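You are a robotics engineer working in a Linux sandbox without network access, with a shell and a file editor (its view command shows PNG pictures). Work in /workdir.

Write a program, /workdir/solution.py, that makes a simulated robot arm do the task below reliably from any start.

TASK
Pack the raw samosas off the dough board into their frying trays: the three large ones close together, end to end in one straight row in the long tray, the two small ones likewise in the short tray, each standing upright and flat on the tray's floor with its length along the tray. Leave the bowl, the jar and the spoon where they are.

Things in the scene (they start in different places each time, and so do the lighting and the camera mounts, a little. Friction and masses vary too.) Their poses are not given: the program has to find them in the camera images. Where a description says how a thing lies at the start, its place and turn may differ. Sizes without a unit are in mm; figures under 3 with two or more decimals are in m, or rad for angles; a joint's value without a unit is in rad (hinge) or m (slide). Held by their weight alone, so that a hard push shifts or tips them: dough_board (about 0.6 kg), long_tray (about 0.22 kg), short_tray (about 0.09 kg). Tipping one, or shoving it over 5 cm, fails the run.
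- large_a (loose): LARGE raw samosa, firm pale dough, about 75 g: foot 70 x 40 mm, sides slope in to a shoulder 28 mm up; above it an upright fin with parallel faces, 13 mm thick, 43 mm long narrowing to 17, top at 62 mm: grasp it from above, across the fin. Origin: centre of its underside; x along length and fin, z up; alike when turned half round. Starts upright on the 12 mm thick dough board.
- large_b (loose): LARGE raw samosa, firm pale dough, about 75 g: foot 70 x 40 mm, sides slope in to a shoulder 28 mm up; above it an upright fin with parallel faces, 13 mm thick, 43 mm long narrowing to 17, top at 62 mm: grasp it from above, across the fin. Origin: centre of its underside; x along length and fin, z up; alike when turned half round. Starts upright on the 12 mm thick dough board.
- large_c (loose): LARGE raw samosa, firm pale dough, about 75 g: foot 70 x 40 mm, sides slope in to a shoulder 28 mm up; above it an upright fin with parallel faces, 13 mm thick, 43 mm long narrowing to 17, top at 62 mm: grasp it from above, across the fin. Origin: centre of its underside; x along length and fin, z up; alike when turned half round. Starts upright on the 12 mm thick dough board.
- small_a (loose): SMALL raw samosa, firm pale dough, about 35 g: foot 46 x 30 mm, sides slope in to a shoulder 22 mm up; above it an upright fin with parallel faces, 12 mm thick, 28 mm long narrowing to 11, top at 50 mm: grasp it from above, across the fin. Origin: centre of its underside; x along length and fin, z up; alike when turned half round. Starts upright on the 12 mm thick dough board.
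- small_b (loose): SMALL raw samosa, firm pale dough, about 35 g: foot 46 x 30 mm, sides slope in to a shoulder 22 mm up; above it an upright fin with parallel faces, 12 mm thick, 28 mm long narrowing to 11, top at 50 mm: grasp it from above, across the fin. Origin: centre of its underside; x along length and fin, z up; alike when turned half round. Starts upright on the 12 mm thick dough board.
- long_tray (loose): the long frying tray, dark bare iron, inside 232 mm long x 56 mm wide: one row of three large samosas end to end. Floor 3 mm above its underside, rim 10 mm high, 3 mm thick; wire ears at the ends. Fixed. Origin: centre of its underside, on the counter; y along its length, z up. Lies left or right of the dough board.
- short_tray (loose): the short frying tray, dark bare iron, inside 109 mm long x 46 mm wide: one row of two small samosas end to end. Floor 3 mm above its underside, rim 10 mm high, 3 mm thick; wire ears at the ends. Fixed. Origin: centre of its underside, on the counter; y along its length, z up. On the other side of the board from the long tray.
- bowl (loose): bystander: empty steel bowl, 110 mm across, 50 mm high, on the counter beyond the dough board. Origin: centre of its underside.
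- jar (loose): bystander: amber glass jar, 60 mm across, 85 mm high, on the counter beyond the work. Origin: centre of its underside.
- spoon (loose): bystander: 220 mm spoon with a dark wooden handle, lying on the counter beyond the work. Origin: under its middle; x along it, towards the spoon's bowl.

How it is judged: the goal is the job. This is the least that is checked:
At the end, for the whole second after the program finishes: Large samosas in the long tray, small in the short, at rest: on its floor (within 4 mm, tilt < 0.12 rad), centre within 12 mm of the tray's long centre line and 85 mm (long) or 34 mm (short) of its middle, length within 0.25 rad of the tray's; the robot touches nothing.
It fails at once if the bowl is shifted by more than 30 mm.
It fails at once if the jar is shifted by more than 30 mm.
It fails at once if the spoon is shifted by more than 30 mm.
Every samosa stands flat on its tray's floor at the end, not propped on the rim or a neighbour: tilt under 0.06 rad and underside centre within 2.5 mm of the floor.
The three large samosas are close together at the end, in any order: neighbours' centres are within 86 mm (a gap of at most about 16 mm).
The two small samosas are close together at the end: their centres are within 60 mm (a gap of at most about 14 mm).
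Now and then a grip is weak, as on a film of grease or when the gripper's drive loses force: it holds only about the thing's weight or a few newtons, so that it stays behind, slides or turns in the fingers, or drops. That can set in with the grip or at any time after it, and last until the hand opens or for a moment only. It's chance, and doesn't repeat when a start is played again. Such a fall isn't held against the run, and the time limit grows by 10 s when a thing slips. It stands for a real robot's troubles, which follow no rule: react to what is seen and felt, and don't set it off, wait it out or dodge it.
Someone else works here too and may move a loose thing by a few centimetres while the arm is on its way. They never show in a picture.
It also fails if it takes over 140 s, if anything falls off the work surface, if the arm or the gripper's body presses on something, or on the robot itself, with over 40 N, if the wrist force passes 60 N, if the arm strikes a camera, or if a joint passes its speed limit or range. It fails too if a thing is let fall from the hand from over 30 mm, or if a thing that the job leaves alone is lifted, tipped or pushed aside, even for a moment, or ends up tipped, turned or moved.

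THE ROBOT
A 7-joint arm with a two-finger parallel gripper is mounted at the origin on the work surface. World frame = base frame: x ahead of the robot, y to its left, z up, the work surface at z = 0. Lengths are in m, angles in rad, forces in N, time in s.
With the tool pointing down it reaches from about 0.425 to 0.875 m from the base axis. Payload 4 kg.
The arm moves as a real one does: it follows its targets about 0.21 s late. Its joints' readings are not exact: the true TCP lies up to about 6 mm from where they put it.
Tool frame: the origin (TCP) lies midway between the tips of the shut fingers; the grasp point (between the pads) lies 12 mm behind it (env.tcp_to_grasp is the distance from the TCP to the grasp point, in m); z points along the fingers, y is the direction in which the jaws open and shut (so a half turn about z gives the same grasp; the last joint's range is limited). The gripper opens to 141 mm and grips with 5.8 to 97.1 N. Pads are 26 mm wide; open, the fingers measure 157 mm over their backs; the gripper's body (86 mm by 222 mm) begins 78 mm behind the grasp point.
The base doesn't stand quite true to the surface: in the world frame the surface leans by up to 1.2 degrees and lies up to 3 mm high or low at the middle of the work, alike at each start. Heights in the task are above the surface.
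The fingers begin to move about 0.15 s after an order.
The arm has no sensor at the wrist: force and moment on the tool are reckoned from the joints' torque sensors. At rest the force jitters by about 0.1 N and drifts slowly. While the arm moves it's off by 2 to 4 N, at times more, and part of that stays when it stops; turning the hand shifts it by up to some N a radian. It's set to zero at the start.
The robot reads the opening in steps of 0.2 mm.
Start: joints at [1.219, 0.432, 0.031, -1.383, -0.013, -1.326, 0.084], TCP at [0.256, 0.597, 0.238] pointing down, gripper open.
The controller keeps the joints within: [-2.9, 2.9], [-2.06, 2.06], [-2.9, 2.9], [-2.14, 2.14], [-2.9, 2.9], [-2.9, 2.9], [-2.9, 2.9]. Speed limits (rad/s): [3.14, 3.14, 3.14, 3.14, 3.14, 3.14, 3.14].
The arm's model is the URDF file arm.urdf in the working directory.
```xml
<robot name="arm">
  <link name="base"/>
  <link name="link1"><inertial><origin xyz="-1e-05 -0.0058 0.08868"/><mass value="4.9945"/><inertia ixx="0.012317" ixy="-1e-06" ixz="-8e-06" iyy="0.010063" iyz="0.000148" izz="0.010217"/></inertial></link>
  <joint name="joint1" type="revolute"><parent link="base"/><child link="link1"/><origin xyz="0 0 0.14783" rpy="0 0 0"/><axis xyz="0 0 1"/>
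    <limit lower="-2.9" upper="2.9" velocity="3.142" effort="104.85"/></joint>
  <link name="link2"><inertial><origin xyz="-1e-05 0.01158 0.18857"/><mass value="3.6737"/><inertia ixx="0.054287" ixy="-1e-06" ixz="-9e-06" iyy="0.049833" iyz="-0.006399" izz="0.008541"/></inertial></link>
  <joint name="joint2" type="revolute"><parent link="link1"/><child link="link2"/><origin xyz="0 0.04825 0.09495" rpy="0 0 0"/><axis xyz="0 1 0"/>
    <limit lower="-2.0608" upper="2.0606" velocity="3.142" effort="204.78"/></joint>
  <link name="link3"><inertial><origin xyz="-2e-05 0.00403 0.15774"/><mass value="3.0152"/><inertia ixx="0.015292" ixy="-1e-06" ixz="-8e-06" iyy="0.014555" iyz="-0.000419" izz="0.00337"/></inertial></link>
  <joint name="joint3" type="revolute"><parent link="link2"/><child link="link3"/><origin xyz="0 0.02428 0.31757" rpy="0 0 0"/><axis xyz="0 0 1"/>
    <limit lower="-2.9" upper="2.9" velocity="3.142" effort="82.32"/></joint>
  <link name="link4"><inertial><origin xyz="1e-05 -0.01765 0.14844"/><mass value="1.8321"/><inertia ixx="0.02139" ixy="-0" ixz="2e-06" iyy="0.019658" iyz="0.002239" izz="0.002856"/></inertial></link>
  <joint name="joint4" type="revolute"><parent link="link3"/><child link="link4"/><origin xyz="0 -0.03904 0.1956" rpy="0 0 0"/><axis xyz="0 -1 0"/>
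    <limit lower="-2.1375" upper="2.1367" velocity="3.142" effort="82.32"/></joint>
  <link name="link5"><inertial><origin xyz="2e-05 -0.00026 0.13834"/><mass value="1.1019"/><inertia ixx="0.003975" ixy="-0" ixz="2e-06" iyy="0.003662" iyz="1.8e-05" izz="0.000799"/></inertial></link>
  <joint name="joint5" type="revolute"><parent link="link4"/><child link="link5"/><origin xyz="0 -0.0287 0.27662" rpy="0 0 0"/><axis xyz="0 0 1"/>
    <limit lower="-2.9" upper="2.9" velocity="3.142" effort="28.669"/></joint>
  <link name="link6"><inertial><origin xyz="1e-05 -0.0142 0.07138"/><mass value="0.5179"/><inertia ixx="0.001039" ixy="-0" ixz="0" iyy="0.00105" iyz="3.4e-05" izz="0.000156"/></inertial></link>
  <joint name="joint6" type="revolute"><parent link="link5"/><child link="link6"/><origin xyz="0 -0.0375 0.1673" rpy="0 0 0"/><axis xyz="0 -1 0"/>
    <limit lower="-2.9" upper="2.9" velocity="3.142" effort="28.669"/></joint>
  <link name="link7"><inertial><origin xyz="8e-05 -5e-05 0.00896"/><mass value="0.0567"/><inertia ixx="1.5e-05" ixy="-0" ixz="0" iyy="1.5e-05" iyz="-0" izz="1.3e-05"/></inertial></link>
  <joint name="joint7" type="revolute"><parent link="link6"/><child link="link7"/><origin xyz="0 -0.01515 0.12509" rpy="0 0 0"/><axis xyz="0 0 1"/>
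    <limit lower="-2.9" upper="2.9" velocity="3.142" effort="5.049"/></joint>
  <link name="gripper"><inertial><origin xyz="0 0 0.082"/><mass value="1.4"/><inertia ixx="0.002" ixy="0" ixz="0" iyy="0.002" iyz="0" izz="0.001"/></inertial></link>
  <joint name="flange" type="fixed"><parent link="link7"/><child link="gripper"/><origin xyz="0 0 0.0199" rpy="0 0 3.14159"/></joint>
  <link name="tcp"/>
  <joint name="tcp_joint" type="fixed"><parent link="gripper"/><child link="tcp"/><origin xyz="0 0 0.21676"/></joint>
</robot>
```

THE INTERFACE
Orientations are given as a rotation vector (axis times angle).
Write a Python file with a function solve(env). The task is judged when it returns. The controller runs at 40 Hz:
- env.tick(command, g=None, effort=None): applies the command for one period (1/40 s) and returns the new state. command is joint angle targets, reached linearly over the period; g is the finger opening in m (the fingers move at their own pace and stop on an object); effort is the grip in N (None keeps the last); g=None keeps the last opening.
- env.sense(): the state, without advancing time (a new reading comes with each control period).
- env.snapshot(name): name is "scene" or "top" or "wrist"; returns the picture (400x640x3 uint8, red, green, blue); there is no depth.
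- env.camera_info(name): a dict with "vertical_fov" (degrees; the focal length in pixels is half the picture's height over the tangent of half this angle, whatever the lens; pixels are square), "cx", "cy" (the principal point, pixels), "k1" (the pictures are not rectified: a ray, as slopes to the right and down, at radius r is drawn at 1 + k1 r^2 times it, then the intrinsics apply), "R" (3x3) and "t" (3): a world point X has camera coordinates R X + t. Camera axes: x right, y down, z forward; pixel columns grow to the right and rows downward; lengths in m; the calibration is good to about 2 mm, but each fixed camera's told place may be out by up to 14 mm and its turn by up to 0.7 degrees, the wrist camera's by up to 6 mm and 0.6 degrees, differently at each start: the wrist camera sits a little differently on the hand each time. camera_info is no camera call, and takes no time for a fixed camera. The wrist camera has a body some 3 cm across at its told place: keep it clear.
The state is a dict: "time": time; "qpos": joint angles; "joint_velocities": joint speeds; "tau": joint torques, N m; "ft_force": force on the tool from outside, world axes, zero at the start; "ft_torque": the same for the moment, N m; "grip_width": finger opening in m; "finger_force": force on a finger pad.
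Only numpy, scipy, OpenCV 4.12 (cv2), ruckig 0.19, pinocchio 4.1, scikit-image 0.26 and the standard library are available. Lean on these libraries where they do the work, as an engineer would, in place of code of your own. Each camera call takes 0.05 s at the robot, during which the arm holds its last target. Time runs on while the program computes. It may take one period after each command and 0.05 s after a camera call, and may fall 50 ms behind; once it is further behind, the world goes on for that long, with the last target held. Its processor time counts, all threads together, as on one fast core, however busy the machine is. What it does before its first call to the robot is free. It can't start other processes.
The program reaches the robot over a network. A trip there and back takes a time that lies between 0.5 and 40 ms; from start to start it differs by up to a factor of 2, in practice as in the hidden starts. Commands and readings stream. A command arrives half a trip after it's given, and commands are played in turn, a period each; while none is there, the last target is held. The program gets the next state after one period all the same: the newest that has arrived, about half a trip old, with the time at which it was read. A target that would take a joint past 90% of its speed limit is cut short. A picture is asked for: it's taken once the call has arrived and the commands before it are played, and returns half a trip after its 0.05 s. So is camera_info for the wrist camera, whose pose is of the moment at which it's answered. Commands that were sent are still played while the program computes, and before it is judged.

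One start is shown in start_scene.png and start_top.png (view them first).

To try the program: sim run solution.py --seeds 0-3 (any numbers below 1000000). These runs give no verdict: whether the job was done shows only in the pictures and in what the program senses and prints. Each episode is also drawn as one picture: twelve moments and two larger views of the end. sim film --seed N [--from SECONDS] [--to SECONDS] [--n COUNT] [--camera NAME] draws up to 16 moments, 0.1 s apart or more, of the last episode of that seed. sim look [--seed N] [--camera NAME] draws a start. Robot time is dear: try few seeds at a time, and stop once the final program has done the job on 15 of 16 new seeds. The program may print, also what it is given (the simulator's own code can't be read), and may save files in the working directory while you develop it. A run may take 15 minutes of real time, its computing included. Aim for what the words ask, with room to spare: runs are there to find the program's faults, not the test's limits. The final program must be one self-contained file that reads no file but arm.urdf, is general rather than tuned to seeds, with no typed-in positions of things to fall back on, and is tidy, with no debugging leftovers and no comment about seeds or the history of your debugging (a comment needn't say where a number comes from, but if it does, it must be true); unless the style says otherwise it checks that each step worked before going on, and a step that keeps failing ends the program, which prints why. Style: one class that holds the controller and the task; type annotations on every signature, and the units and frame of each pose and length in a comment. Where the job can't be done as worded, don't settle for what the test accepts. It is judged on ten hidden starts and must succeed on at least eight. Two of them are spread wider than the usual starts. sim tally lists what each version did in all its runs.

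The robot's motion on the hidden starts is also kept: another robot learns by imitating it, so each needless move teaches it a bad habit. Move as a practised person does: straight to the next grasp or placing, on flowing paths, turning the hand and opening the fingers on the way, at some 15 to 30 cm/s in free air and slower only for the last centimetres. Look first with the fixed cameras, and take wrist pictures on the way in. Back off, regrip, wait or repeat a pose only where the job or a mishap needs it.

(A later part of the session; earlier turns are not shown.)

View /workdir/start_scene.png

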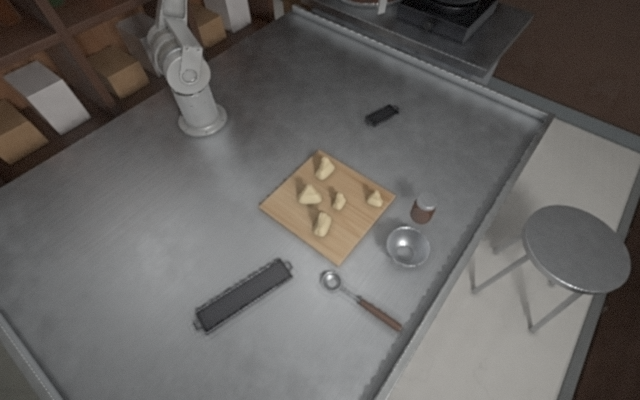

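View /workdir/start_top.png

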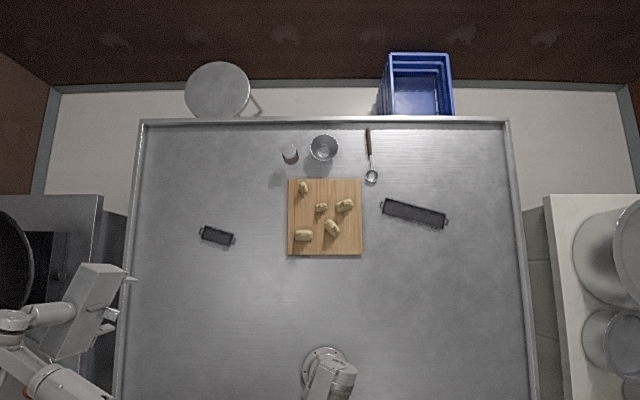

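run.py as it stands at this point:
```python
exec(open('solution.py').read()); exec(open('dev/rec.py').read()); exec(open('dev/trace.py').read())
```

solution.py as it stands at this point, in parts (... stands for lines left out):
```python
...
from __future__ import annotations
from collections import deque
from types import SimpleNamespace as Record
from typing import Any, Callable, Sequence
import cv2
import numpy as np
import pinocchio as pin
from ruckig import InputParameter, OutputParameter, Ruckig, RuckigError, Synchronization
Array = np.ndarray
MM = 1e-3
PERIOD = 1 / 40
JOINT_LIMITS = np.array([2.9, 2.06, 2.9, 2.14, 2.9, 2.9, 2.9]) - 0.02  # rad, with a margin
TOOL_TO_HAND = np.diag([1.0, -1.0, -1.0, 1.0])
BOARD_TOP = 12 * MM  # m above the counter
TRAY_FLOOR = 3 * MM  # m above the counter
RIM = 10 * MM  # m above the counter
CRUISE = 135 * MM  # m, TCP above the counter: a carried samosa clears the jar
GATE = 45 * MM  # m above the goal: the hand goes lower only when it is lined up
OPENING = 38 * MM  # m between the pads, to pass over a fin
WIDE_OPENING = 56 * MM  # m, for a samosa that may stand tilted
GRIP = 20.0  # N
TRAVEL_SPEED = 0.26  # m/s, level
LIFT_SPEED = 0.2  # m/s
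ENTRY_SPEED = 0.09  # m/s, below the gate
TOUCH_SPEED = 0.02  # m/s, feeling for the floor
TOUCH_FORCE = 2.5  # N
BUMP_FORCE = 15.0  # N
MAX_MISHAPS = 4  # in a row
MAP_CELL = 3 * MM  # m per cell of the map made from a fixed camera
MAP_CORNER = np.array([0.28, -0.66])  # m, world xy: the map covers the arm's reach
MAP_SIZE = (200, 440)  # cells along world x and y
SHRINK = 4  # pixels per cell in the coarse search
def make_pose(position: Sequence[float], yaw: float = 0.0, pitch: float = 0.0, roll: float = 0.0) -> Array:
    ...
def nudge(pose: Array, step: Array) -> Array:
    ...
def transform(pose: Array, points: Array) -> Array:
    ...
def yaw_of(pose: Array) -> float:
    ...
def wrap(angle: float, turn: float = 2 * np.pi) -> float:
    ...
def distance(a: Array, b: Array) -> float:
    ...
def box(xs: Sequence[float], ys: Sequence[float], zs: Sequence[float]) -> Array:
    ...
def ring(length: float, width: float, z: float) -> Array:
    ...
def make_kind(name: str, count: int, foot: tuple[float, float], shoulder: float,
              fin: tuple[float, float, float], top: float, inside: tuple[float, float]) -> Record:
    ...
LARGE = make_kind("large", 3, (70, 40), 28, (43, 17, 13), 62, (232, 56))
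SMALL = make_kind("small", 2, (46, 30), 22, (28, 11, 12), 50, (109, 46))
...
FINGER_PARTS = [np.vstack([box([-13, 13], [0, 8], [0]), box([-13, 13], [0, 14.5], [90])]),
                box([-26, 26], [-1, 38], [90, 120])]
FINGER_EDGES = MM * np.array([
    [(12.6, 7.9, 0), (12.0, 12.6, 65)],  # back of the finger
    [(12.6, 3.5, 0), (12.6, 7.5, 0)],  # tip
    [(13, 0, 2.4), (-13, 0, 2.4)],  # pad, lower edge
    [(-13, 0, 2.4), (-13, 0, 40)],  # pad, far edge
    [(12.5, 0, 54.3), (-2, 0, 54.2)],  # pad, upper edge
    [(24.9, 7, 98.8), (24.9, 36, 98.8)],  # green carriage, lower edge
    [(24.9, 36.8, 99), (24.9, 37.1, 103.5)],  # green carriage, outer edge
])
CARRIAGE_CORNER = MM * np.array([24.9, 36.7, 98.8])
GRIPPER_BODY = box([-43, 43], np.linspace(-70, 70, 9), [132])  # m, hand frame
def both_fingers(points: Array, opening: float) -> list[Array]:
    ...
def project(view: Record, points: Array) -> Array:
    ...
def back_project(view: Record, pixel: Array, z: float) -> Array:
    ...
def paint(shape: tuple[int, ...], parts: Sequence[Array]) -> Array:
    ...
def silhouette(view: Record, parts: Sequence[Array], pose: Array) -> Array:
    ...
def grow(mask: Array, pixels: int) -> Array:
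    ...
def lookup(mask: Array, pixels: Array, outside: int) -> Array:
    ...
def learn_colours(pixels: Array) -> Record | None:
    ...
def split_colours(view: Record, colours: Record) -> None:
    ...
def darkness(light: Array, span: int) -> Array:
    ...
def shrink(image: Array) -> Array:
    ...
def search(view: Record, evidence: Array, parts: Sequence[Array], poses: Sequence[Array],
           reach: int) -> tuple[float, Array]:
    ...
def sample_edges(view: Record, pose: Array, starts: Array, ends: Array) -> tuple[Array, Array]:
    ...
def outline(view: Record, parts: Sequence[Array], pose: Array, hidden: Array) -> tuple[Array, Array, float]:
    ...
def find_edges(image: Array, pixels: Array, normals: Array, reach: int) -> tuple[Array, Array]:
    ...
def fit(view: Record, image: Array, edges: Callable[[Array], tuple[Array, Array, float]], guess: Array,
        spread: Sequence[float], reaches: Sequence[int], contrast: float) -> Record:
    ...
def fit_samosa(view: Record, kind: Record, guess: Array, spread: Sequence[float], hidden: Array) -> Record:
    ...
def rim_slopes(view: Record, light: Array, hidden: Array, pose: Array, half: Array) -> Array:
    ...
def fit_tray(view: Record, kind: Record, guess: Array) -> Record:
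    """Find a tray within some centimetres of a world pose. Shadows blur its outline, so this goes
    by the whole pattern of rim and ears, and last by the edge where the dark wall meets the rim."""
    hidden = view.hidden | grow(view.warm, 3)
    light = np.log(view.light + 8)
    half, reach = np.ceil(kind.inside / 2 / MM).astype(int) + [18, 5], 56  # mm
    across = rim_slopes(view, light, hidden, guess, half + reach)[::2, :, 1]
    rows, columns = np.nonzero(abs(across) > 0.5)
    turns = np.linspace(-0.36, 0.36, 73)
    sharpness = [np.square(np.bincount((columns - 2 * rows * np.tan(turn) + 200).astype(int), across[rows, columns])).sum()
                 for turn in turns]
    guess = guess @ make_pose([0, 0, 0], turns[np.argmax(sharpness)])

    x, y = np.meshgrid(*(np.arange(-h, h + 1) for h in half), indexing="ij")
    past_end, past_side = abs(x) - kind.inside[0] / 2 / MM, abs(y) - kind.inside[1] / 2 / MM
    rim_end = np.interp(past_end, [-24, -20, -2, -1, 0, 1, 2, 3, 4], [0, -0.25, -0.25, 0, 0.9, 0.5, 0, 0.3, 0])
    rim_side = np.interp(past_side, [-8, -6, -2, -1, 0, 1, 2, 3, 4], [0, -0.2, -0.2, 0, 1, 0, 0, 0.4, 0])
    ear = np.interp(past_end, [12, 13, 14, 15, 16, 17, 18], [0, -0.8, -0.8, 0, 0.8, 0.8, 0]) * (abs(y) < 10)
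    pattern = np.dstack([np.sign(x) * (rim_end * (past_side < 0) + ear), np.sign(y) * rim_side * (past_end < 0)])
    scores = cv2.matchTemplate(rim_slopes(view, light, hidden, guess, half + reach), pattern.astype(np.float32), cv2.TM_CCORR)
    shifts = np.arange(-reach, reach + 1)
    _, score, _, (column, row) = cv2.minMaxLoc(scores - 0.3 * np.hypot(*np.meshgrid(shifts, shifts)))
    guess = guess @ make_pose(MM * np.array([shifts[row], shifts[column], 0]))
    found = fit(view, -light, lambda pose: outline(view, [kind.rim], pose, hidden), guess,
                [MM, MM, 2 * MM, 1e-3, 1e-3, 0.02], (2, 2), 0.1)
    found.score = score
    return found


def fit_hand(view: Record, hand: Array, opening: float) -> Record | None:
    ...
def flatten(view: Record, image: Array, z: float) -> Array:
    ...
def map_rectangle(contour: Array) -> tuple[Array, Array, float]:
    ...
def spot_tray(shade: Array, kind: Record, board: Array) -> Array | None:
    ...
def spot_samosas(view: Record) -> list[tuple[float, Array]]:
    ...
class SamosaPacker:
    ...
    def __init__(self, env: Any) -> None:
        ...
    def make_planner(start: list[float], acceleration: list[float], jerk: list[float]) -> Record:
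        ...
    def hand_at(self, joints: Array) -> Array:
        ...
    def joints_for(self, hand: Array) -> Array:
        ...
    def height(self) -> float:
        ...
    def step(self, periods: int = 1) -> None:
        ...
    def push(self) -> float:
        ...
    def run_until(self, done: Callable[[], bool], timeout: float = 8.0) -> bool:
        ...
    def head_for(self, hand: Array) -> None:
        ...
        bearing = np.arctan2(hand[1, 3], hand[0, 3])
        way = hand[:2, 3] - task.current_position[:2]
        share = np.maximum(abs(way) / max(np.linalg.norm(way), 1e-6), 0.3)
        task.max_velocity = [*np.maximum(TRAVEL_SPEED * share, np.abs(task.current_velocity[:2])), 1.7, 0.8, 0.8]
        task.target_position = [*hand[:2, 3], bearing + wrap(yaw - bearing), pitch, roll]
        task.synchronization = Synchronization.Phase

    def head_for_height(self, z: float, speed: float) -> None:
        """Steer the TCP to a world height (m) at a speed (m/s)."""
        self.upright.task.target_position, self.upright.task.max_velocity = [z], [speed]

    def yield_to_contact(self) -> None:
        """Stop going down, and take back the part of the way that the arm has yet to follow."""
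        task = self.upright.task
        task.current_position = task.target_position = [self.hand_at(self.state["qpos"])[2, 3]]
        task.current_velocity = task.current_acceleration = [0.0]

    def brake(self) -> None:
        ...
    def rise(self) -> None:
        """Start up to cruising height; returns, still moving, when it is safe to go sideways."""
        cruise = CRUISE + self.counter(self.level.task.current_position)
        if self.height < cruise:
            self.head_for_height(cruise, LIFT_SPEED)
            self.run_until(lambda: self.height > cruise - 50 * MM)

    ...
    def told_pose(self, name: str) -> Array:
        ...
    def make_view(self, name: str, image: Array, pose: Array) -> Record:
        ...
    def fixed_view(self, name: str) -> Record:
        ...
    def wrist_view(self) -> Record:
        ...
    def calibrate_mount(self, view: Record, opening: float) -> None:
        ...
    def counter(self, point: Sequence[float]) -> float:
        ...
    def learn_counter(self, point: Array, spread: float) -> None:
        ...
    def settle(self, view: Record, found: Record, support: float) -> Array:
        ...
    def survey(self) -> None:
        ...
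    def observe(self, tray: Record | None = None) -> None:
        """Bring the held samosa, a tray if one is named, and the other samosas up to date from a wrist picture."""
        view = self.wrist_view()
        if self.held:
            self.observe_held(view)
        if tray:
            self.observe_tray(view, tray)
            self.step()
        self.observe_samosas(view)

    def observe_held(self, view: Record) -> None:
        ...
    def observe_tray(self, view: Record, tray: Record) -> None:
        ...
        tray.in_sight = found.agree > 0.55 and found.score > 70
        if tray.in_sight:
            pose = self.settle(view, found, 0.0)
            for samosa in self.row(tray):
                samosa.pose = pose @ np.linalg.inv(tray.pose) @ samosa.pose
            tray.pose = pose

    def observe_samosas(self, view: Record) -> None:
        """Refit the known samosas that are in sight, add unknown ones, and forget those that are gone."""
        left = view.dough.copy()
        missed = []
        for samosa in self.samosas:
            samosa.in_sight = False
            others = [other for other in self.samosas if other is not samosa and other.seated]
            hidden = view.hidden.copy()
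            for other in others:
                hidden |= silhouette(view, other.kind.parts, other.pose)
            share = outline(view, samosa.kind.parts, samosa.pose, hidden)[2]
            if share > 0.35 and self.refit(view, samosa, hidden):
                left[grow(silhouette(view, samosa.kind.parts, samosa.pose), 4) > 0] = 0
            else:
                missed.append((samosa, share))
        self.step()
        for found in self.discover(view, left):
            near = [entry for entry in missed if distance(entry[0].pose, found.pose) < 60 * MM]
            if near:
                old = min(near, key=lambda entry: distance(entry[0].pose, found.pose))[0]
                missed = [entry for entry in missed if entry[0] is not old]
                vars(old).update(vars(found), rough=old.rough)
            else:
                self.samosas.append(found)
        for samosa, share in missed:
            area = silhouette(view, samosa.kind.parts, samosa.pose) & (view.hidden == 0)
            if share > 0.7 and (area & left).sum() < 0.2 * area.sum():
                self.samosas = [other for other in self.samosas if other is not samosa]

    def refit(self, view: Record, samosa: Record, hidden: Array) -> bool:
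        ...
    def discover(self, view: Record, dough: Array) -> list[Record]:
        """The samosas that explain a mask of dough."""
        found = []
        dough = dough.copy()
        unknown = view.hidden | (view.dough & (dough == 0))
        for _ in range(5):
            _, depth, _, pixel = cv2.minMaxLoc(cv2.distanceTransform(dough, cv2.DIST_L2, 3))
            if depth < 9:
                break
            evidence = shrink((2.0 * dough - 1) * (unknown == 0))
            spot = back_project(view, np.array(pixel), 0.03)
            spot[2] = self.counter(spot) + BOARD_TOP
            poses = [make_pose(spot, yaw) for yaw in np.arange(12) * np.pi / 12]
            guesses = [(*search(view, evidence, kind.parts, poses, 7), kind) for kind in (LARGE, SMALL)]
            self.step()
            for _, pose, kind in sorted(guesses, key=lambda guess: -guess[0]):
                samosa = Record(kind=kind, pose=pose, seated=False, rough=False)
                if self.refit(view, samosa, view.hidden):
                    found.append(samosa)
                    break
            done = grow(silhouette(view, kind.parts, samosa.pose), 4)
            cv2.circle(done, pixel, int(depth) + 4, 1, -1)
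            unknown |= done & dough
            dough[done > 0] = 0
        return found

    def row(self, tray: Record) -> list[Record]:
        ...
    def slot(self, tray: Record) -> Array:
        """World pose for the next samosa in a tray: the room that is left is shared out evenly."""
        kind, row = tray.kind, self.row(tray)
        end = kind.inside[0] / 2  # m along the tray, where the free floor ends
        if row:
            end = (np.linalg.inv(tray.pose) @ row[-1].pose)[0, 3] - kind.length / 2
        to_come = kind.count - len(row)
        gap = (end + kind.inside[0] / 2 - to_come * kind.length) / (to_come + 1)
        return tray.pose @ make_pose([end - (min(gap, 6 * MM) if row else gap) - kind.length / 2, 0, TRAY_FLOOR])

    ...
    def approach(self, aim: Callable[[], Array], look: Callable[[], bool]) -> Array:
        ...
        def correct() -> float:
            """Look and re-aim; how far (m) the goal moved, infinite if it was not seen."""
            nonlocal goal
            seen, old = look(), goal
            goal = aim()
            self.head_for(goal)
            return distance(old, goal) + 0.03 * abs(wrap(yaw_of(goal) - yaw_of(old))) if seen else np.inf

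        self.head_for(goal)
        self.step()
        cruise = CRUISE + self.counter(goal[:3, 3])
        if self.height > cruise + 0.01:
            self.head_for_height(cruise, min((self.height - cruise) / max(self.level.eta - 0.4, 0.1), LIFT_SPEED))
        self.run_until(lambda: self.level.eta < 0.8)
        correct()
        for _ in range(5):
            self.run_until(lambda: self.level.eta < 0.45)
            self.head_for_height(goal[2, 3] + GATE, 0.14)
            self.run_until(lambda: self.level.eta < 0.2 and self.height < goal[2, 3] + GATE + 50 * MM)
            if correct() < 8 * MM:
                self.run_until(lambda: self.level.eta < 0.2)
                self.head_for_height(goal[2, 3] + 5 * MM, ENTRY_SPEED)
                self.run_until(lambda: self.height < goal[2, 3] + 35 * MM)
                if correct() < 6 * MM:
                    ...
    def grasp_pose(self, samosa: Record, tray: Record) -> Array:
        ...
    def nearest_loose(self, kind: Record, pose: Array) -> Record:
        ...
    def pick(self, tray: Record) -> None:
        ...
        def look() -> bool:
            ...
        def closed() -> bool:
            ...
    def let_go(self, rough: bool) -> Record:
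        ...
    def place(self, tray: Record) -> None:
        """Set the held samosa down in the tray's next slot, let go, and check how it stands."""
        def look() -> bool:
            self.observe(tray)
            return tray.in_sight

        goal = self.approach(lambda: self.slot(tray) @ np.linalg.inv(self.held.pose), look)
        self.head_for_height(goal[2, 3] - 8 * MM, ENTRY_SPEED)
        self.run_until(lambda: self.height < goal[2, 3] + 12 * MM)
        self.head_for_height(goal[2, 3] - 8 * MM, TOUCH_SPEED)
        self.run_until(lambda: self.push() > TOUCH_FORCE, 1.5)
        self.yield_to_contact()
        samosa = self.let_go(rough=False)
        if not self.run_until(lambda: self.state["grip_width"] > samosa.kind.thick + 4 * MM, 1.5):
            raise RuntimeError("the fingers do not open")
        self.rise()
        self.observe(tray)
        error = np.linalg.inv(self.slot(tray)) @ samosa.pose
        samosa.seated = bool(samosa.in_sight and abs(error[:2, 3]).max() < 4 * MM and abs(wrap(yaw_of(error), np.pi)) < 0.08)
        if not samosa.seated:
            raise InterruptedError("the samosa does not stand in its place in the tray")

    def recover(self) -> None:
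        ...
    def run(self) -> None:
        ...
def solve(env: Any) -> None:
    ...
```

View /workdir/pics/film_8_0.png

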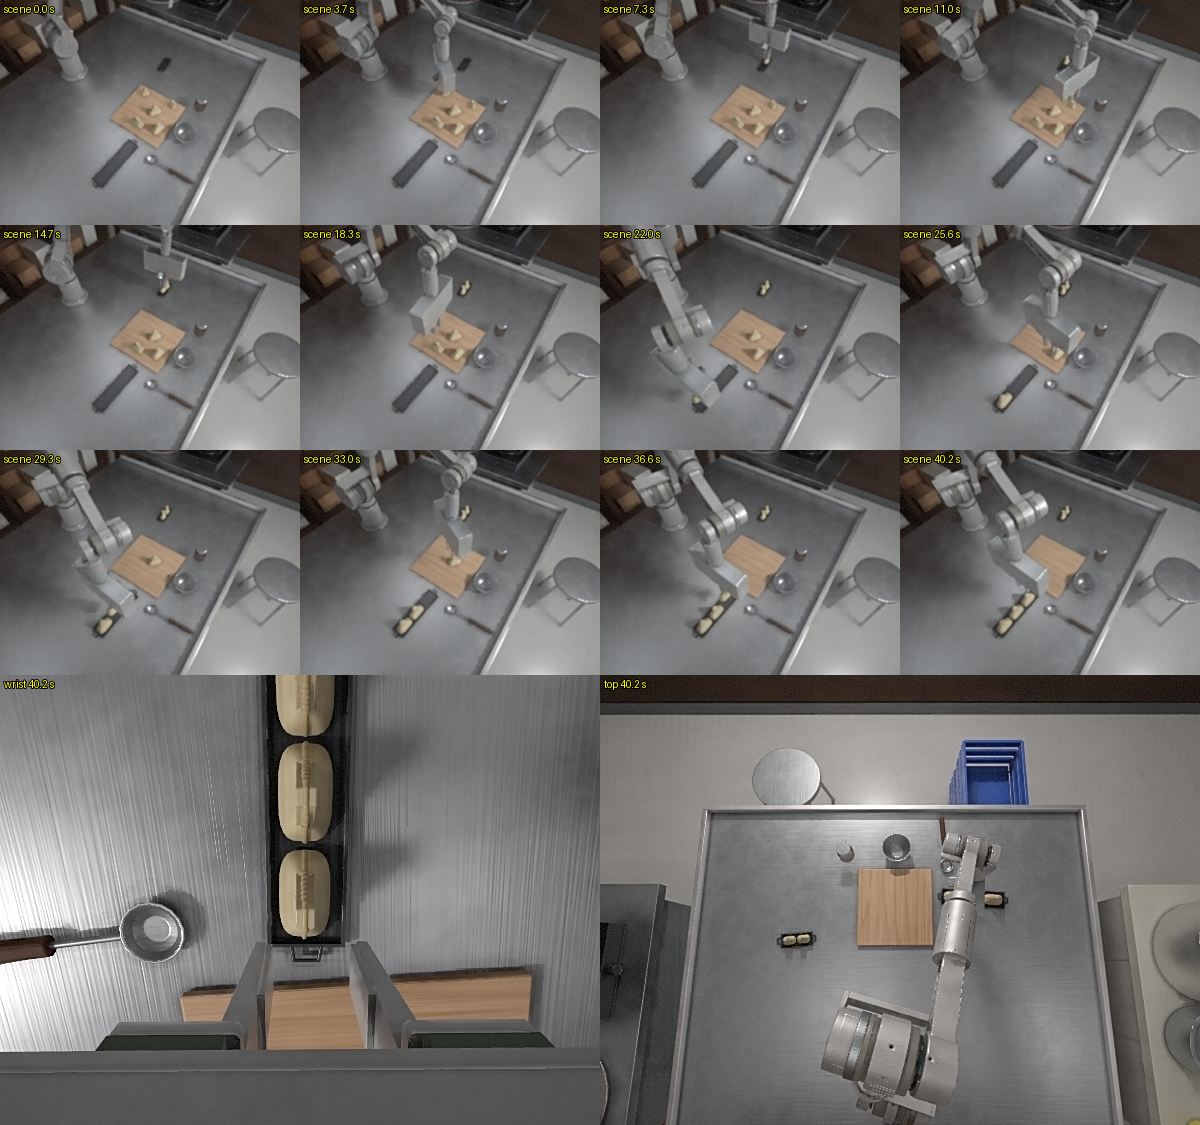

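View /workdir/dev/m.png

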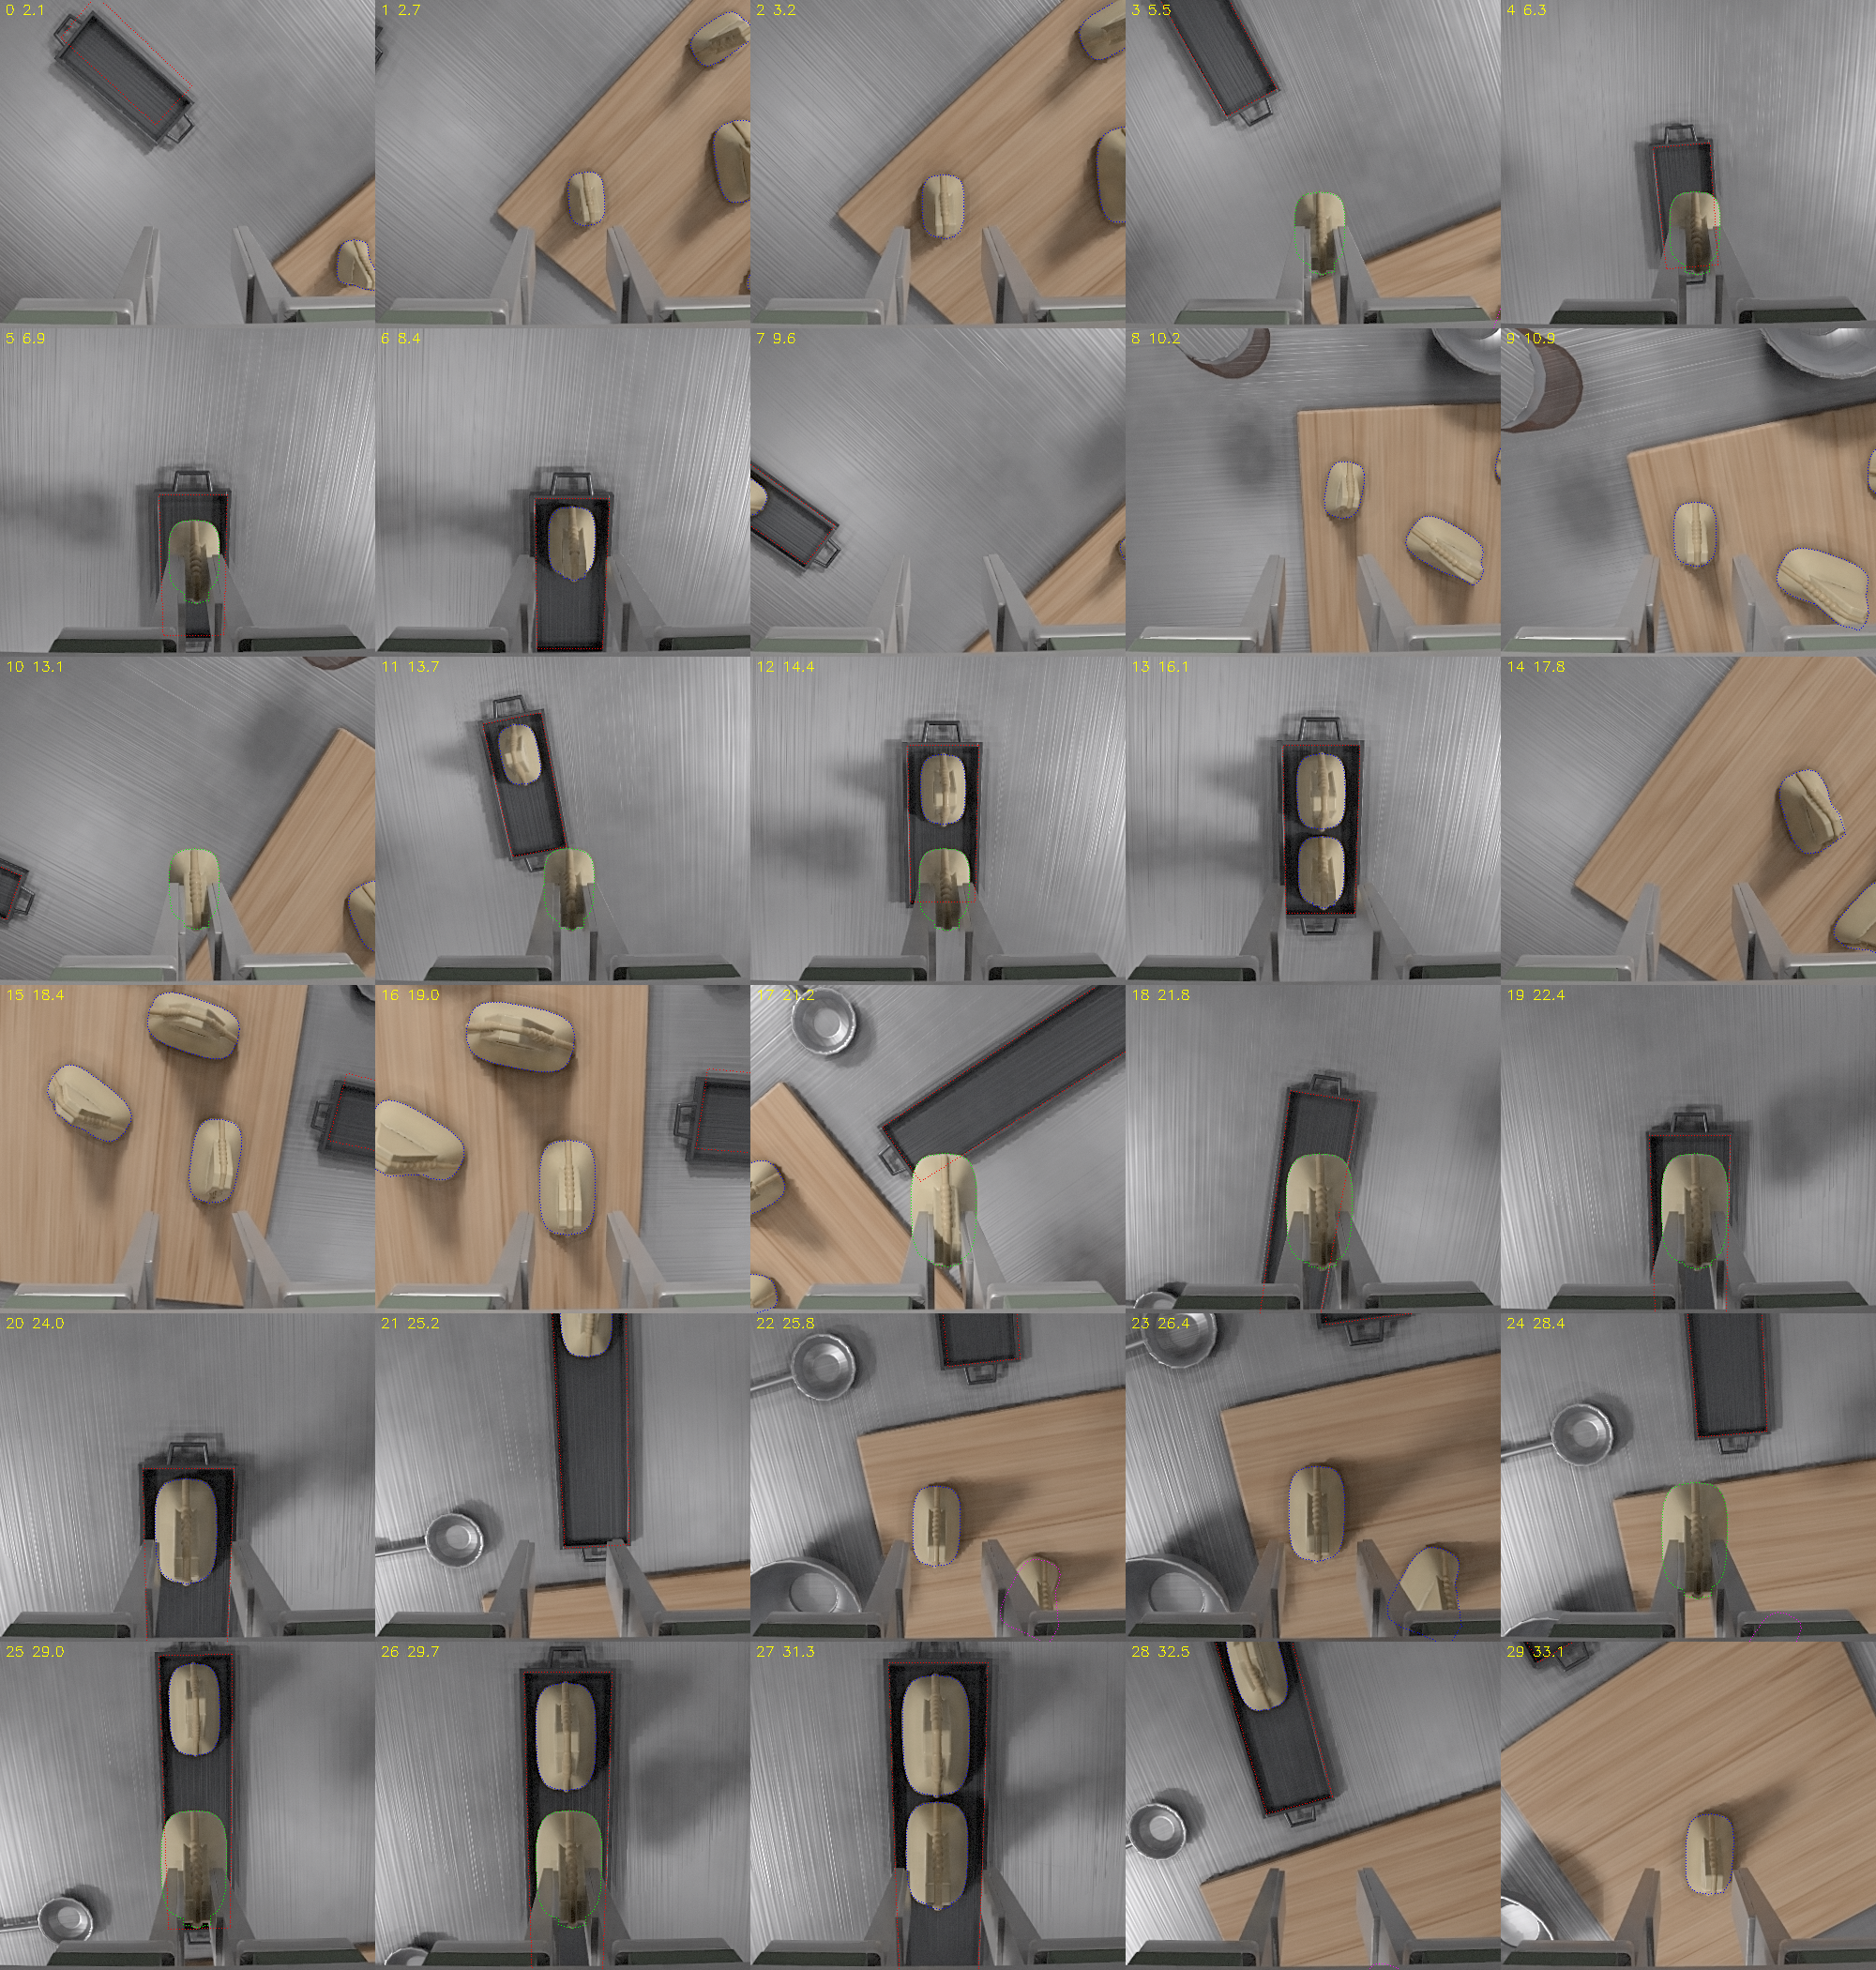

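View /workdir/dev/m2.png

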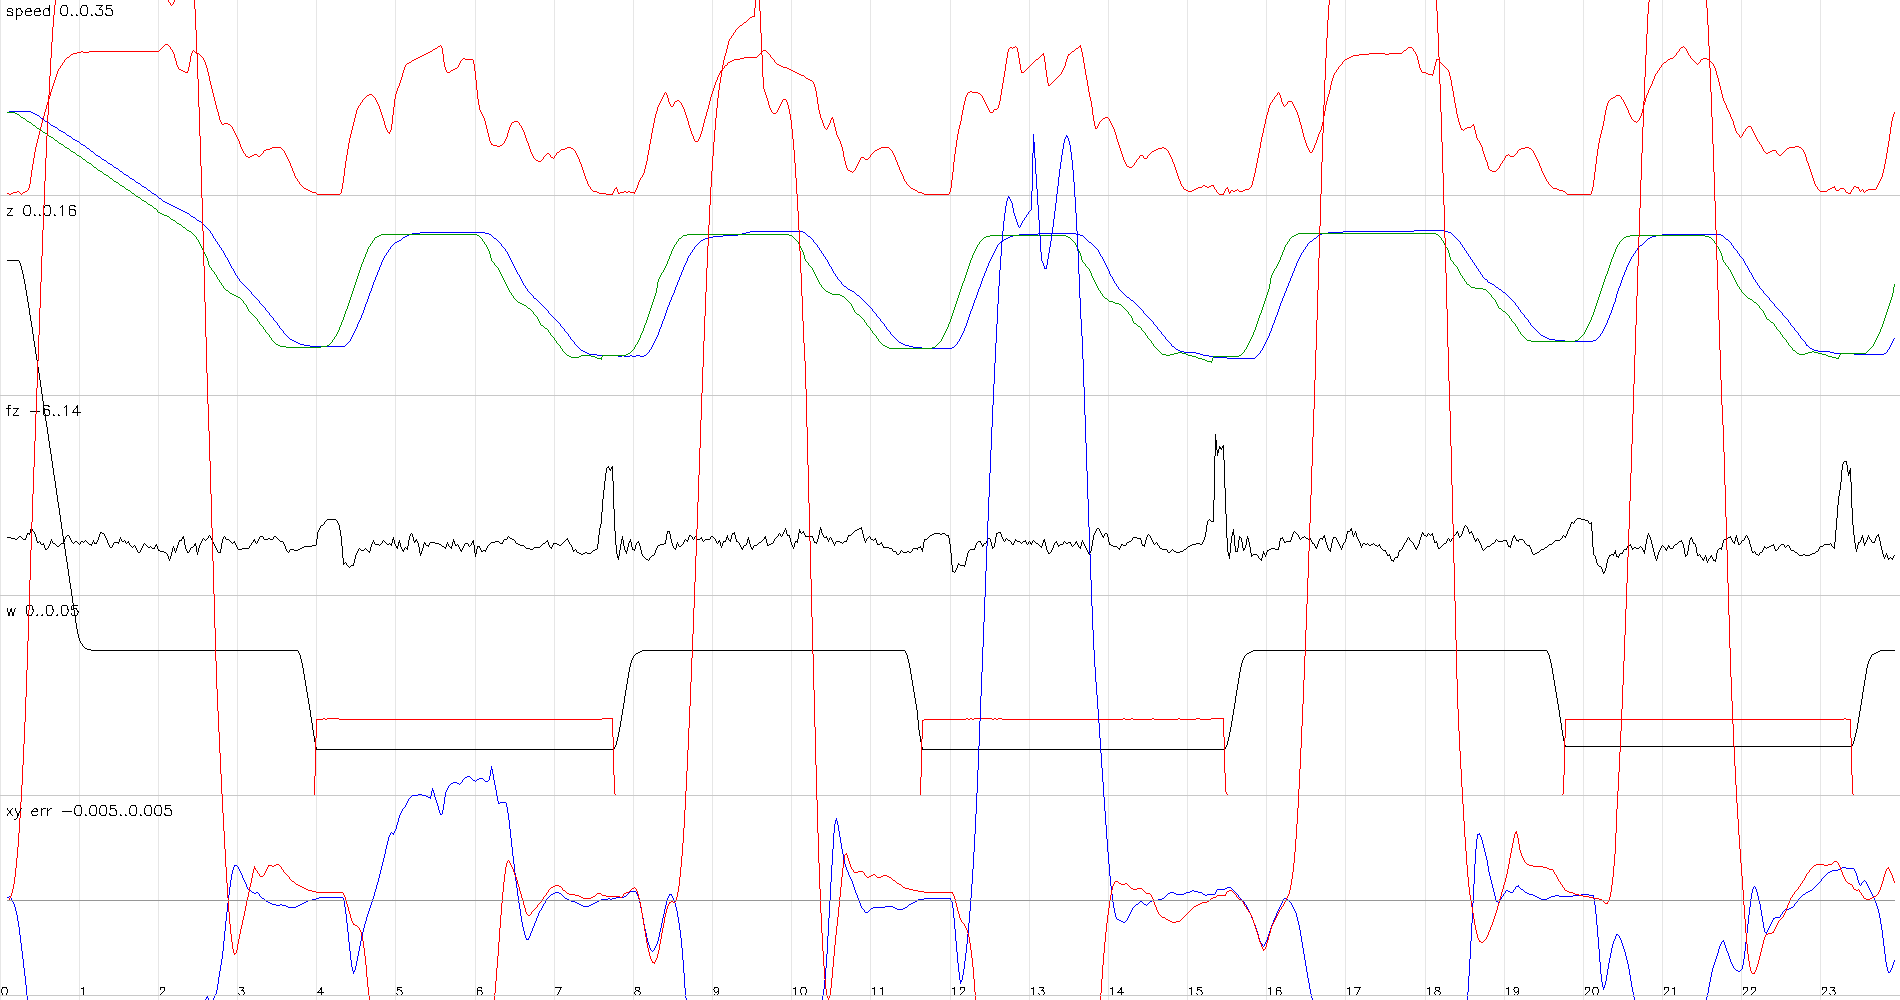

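```bash
cd /workdir; cp solution.py dev/v1.py; python3 - <<'E'
s=open('solution.py').read()
def rep(a,b):
    global s
    assert a in s,a
    s=s.replace(a,b)
rep("ENTRY_SPEED = 0.09  # m/s, below the gate","DESCENT_SPEED = 0.11  # m/s")
rep('''    def head_for_height(self, z: float, speed: float) -> None:
        """Steer the TCP to a world height (m) at a speed (m/s)."""
        self.upright.task.target_position, self.upright.task.max_velocity = [z], [speed]
''','''    def head_for_height(self, z: float, speed: float, final_speed: float = 0.0) -> None:
        """Steer the TCP to a world height (m) at a speed, to arrive going down at a final speed (m/s)."""
        task = self.upright.task
        task.target_position, task.target_velocity = [z], [-final_speed]
        task.max_velocity = [max(speed, abs(task.current_velocity[0]))]
''')
rep("task.current_velocity = task.current_acceleration = [0.0]","task.current_velocity = task.target_velocity = task.current_acceleration = [0.0]")
rep("cruise - 50 * MM)","cruise - 68 * MM)")
rep("GATE, 0.14)","GATE, DESCENT_SPEED)")
rep('''        self.head_for_height(goal[2, 3] - 8 * MM, ENTRY_SPEED)
        self.run_until(lambda: self.height < goal[2, 3] + 12 * MM)
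        self.head_for_height(goal[2, 3] - 8 * MM, TOUCH_SPEED)
        self.run_until(lambda: self.push() > TOUCH_FORCE, 1.5)
''','''        self.run_until(lambda: self.upright.eta < PERIOD or self.push() > 2 * TOUCH_FORCE)
        self.head_for_height(goal[2, 3] - 10 * MM, TOUCH_SPEED)
        self.run_until(lambda: self.push() > TOUCH_FORCE, 1.2)
''')
rep('''                self.head_for_height(goal[2, 3] + 5 * MM, ENTRY_SPEED)
                self.run_until(lambda: self.height < goal[2, 3] + 35 * MM)
''','''                self.head_for_height(goal[2, 3] + 6 * MM, DESCENT_SPEED, TOUCH_SPEED)
                self.run_until(lambda: self.height < goal[2, 3] + 42 * MM)
''')
rep("ENTRY_SPEED","DESCENT_SPEED")
rep("if correct() < 6 * MM:","if correct() < 5 * MM:")
# tray: only an end can move it lengthwise
rep('''    _, score, _, (column, row) = cv2.minMaxLoc(scores - 0.3 * np.hypot(*np.meshgrid(shifts, shifts)))
''','''    toll = 0.3 * np.hypot(*np.meshgrid(shifts, shifts)) + np.clip(6 * abs(shifts[:, None]) - 12, 0, 20)
    _, score, _, (column, row) = cv2.minMaxLoc(scores - toll)
''')
rep("(min(gap, 6 * MM) if row else gap)","(np.clip(gap, 3.5 * MM, 6 * MM) if row else gap)")
rep("self.observe_samosas(view)\n","self.observe_samosas(view, tray if tray and tray.in_sight else None)\n")
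rep("def observe_samosas(self, view: Record) -> None:","def observe_samosas(self, view: Record, tray: Record | None) -> None:")
rep('''            if share > 0.35 and self.refit(view, samosa, hidden):
''','''            if samosa.seated and not (tray and tray.kind is samosa.kind):
                left[grow(silhouette(view, samosa.kind.parts, samosa.pose), 16) > 0] = 0
            elif share > 0.35 and self.refit(view, samosa, hidden):
''')
rep('''            else:
                missed.append((samosa, share))
''','''            elif share > 0.5:
                missed.append((samosa, share))
            else:
                left[grow(silhouette(view, samosa.kind.parts, samosa.pose), 12) > 0] = 0
''')
rep('''                if self.refit(view, samosa, view.hidden):
''','''                if self.refit(view, samosa, view.hidden) and outline(view, kind.parts, samosa.pose, view.hidden)[2] > 0.65:
''')
open('solution.py','w').write(s)
E
rm dev/VERB; sim run run.py --seeds 1-5
```

```text
seed 1: ran (30.45 s)
  peaks (forces smoothed over 0.04 s; joint_speed as a share of its limit): {'wrist_N': 8.75, 'joint_speed': 0.63}
  printed:
    6.0 s: the wrist camera could not make out the goal
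      touch t13.0 push 2.6 foot-floor 2.0 held [  0.8   0.1 -26.1] plane [-0.0021 -0.0036  0.0036] ff 20
    18.3 s: the wrist camera could not make out the goal
    21.0 s: the wrist camera could not make out the goal
    23.7 s: the wrist camera could not make out the goal
    26.4 s: the wrist camera could not make out the goal
    29.1 s: the wrist camera could not make out the goal
       large []
       small [[28.3, -1.2, 0.008]]
       mount 2 [ 86.8   0.7 197.1]
    Stopped: the wrist camera could not make out the goal, after 5 tries
    log dev/r_61340889.pkl
seed 2: ran (41.08 s)
  peaks (forces smoothed over 0.04 s; joint_speed as a share of its limit): {'wrist_N': 17.93, 'joint_speed': 0.44}; upsets: ['long_tray was moved 19 mm at 1.7 s']
  printed:
      touch t8.3 push 3.8 foot-floor 3.6 held [  0.9   0.1 -32.6] plane [-0.0011  0.0022  0.0036] ff 20
    13.3 s: the samosa slipped out of the fingers
      touch t19.5 push 5.3 foot-floor 2.1 held [  0.1   0.1 -32.2] plane [-0.0011  0.0018  0.0046] ff 20
      touch t27.5 push 3.8 foot-floor 2.3 held [  1.3  -0.  -33.5] plane [-0.0011  0.0038  0.0054] ff 20
      touch t34.8 push 4.2 foot-floor 0.6 held [  0.1  -0.1 -27.7] plane [-0.0009  0.0033  0.0053] ff 20
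    34.9 s: the hand bumped into something
    34.9 s: the hand bumped into something
    34.9 s: the hand bumped into something
    35.0 s: the hand bumped into something
      touch t39.7 push 4.6 foot-floor 2.3 held [  1.   -0.2 -26.5] plane [-0.0008  0.0019  0.0046] ff 20
    39.8 s: the hand bumped into something
       large [[75.0, -1.7, 0.012], [1.4, -0.7, 0.006], [-74.6, -1.2, -0.002]]
       small []
       mount 3 [ 89.1   5.1 198.6]
    Stopped: the hand bumped into something, after 5 tries
    log dev/r_899a905b.pkl
seed 3: ran (47.97 s)
  peaks (forces smoothed over 0.04 s; joint_speed as a share of its limit): {'wrist_N': 13.29, 'joint_speed': 0.4}; upsets: ['long_tray was moved 25 mm at 1.1 s']
  printed:
      touch t7.7 push 5.8 foot-floor 6.1 held [  1.4   0.3 -31.1] plane [ 0.0004  0.0023 -0.0008] ff 20
    12.4 s: the samosa slipped out of the fingers
      touch t18.4 push 4.0 foot-floor 2.8 held [  1.1   0.4 -31.6] plane [-0.0001  0.0021  0.0033] ff 20
    23.6 s: the samosa slipped out of the fingers
      touch t29.9 push 3.7 foot-floor 2.0 held [ -0.5   0.1 -33.2] plane [-0.0007  0.0022  0.0051] ff 20
      touch t37.6 push 5.8 foot-floor 1.4 held [  0.4   0.  -27.5] plane [-0.0006  0.0018  0.0051] ff 20
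      touch t45.5 push 2.5 foot-floor -1.0 held [  0.4  -0.1 -29.2] plane [-0.0006  0.0018  0.005 ] ff 20
       large [[74.6, -0.2, -0.002], [0.9, -0.4, 0.002], [-76.5, -0.8, -0.007]]
       small [[25.8, 1.5, 0.002], [-25.0, -0.2, 0.002]]
       mount 3 [ 84.1   4.4 195.5]
    All five samosas are packed.
    log dev/r_98f1d8f4.pkl
seed 4: ran (30.91 s)
  peaks (forces smoothed over 0.04 s; joint_speed as a share of its limit): {'wrist_N': 17.86, 'joint_speed': 0.28}
  printed:
      touch t8.3 push 5.1 foot-floor 1.7 held [ -0.1  -0.  -34.8] plane [-0.0007 -0.0041  0.0012] ff 20
      touch t16.8 push 2.8 foot-floor 0.7 held [ -1.3  -0.4 -35.1] plane [-0.0001 -0.007   0.0013] ff 20
      touch t24.5 push 4.1 foot-floor 0.3 held [  0.9   0.  -35. ] plane [-0.0002 -0.007   0.003 ] ff 20
    24.5 s: the hand bumped into something
    24.6 s: the hand bumped into something
    24.6 s: the hand bumped into something
    24.6 s: the hand bumped into something
      touch t29.5 push 5.8 foot-floor 0.8 held [  0.8   0.1 -33.8] plane [-0.     -0.0082  0.0032] ff 20
    29.6 s: the hand bumped into something
       large [[76.2, -0.8, -0.014], [1.4, 0.3, 0.004]]
       small []
       mount 3 [ 83.3   4.2 202.9]
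    Stopped: the hand bumped into something, after 5 tries
    log dev/r_15acb3e1.pkl
seed 5: ran (44.43 s)
  peaks (forces smoothed over 0.04 s; joint_speed as a share of its limit): {'wrist_N': 10.71, 'joint_speed': 0.44}
  printed:
    6.3 s: the samosa slipped out of the fingers
      touch t12.2 push 3.2 foot-floor 3.6 held [  0.9   0.3 -25.8] plane [-0.0014 -0.0044  0.0024] ff 20
      touch t19.9 push 3.3 foot-floor 2.2 held [  0.7   0.2 -26.1] plane [-0.0011 -0.0062  0.0051] ff 20
      touch t27.5 push 2.9 foot-floor 3.4 held [  2.1  -0.2 -31.7] plane [-0.0011 -0.0064  0.0074] ff 20
      touch t35.0 push 3.3 foot-floor 1.0 held [  0.7   0.2 -34. ] plane [-0.001  -0.0069  0.0071] ff 20
      touch t42.0 push 3.2 foot-floor 1.6 held [  0.4  -0.1 -33.6] plane [-0.001  -0.006   0.0064] ff 20
       large [[75.3, -0.3, 0.002], [1.2, 0.8, -0.001], [-77.0, 1.8, 0.008]]
       small [[25.9, -0.3, -0.002], [-26.5, -0.5, 0.007]]
       mount 3 [ 80.7   5.5 200.2]
    All five samosas are packed.
    log dev/r_8ebf55e7.pkl
seed 1 drawn, picture: /workdir/pics/film_13_1.png
seed 2 drawn, picture: /workdir/pics/film_13_2.png
seed 3 drawn, picture: /workdir/pics/film_13_3.png
seed 4 drawn, picture: /workdir/pics/film_13_4.png
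seed 5 drawn, picture: /workdir/pics/film_13_5.png
5 run
```

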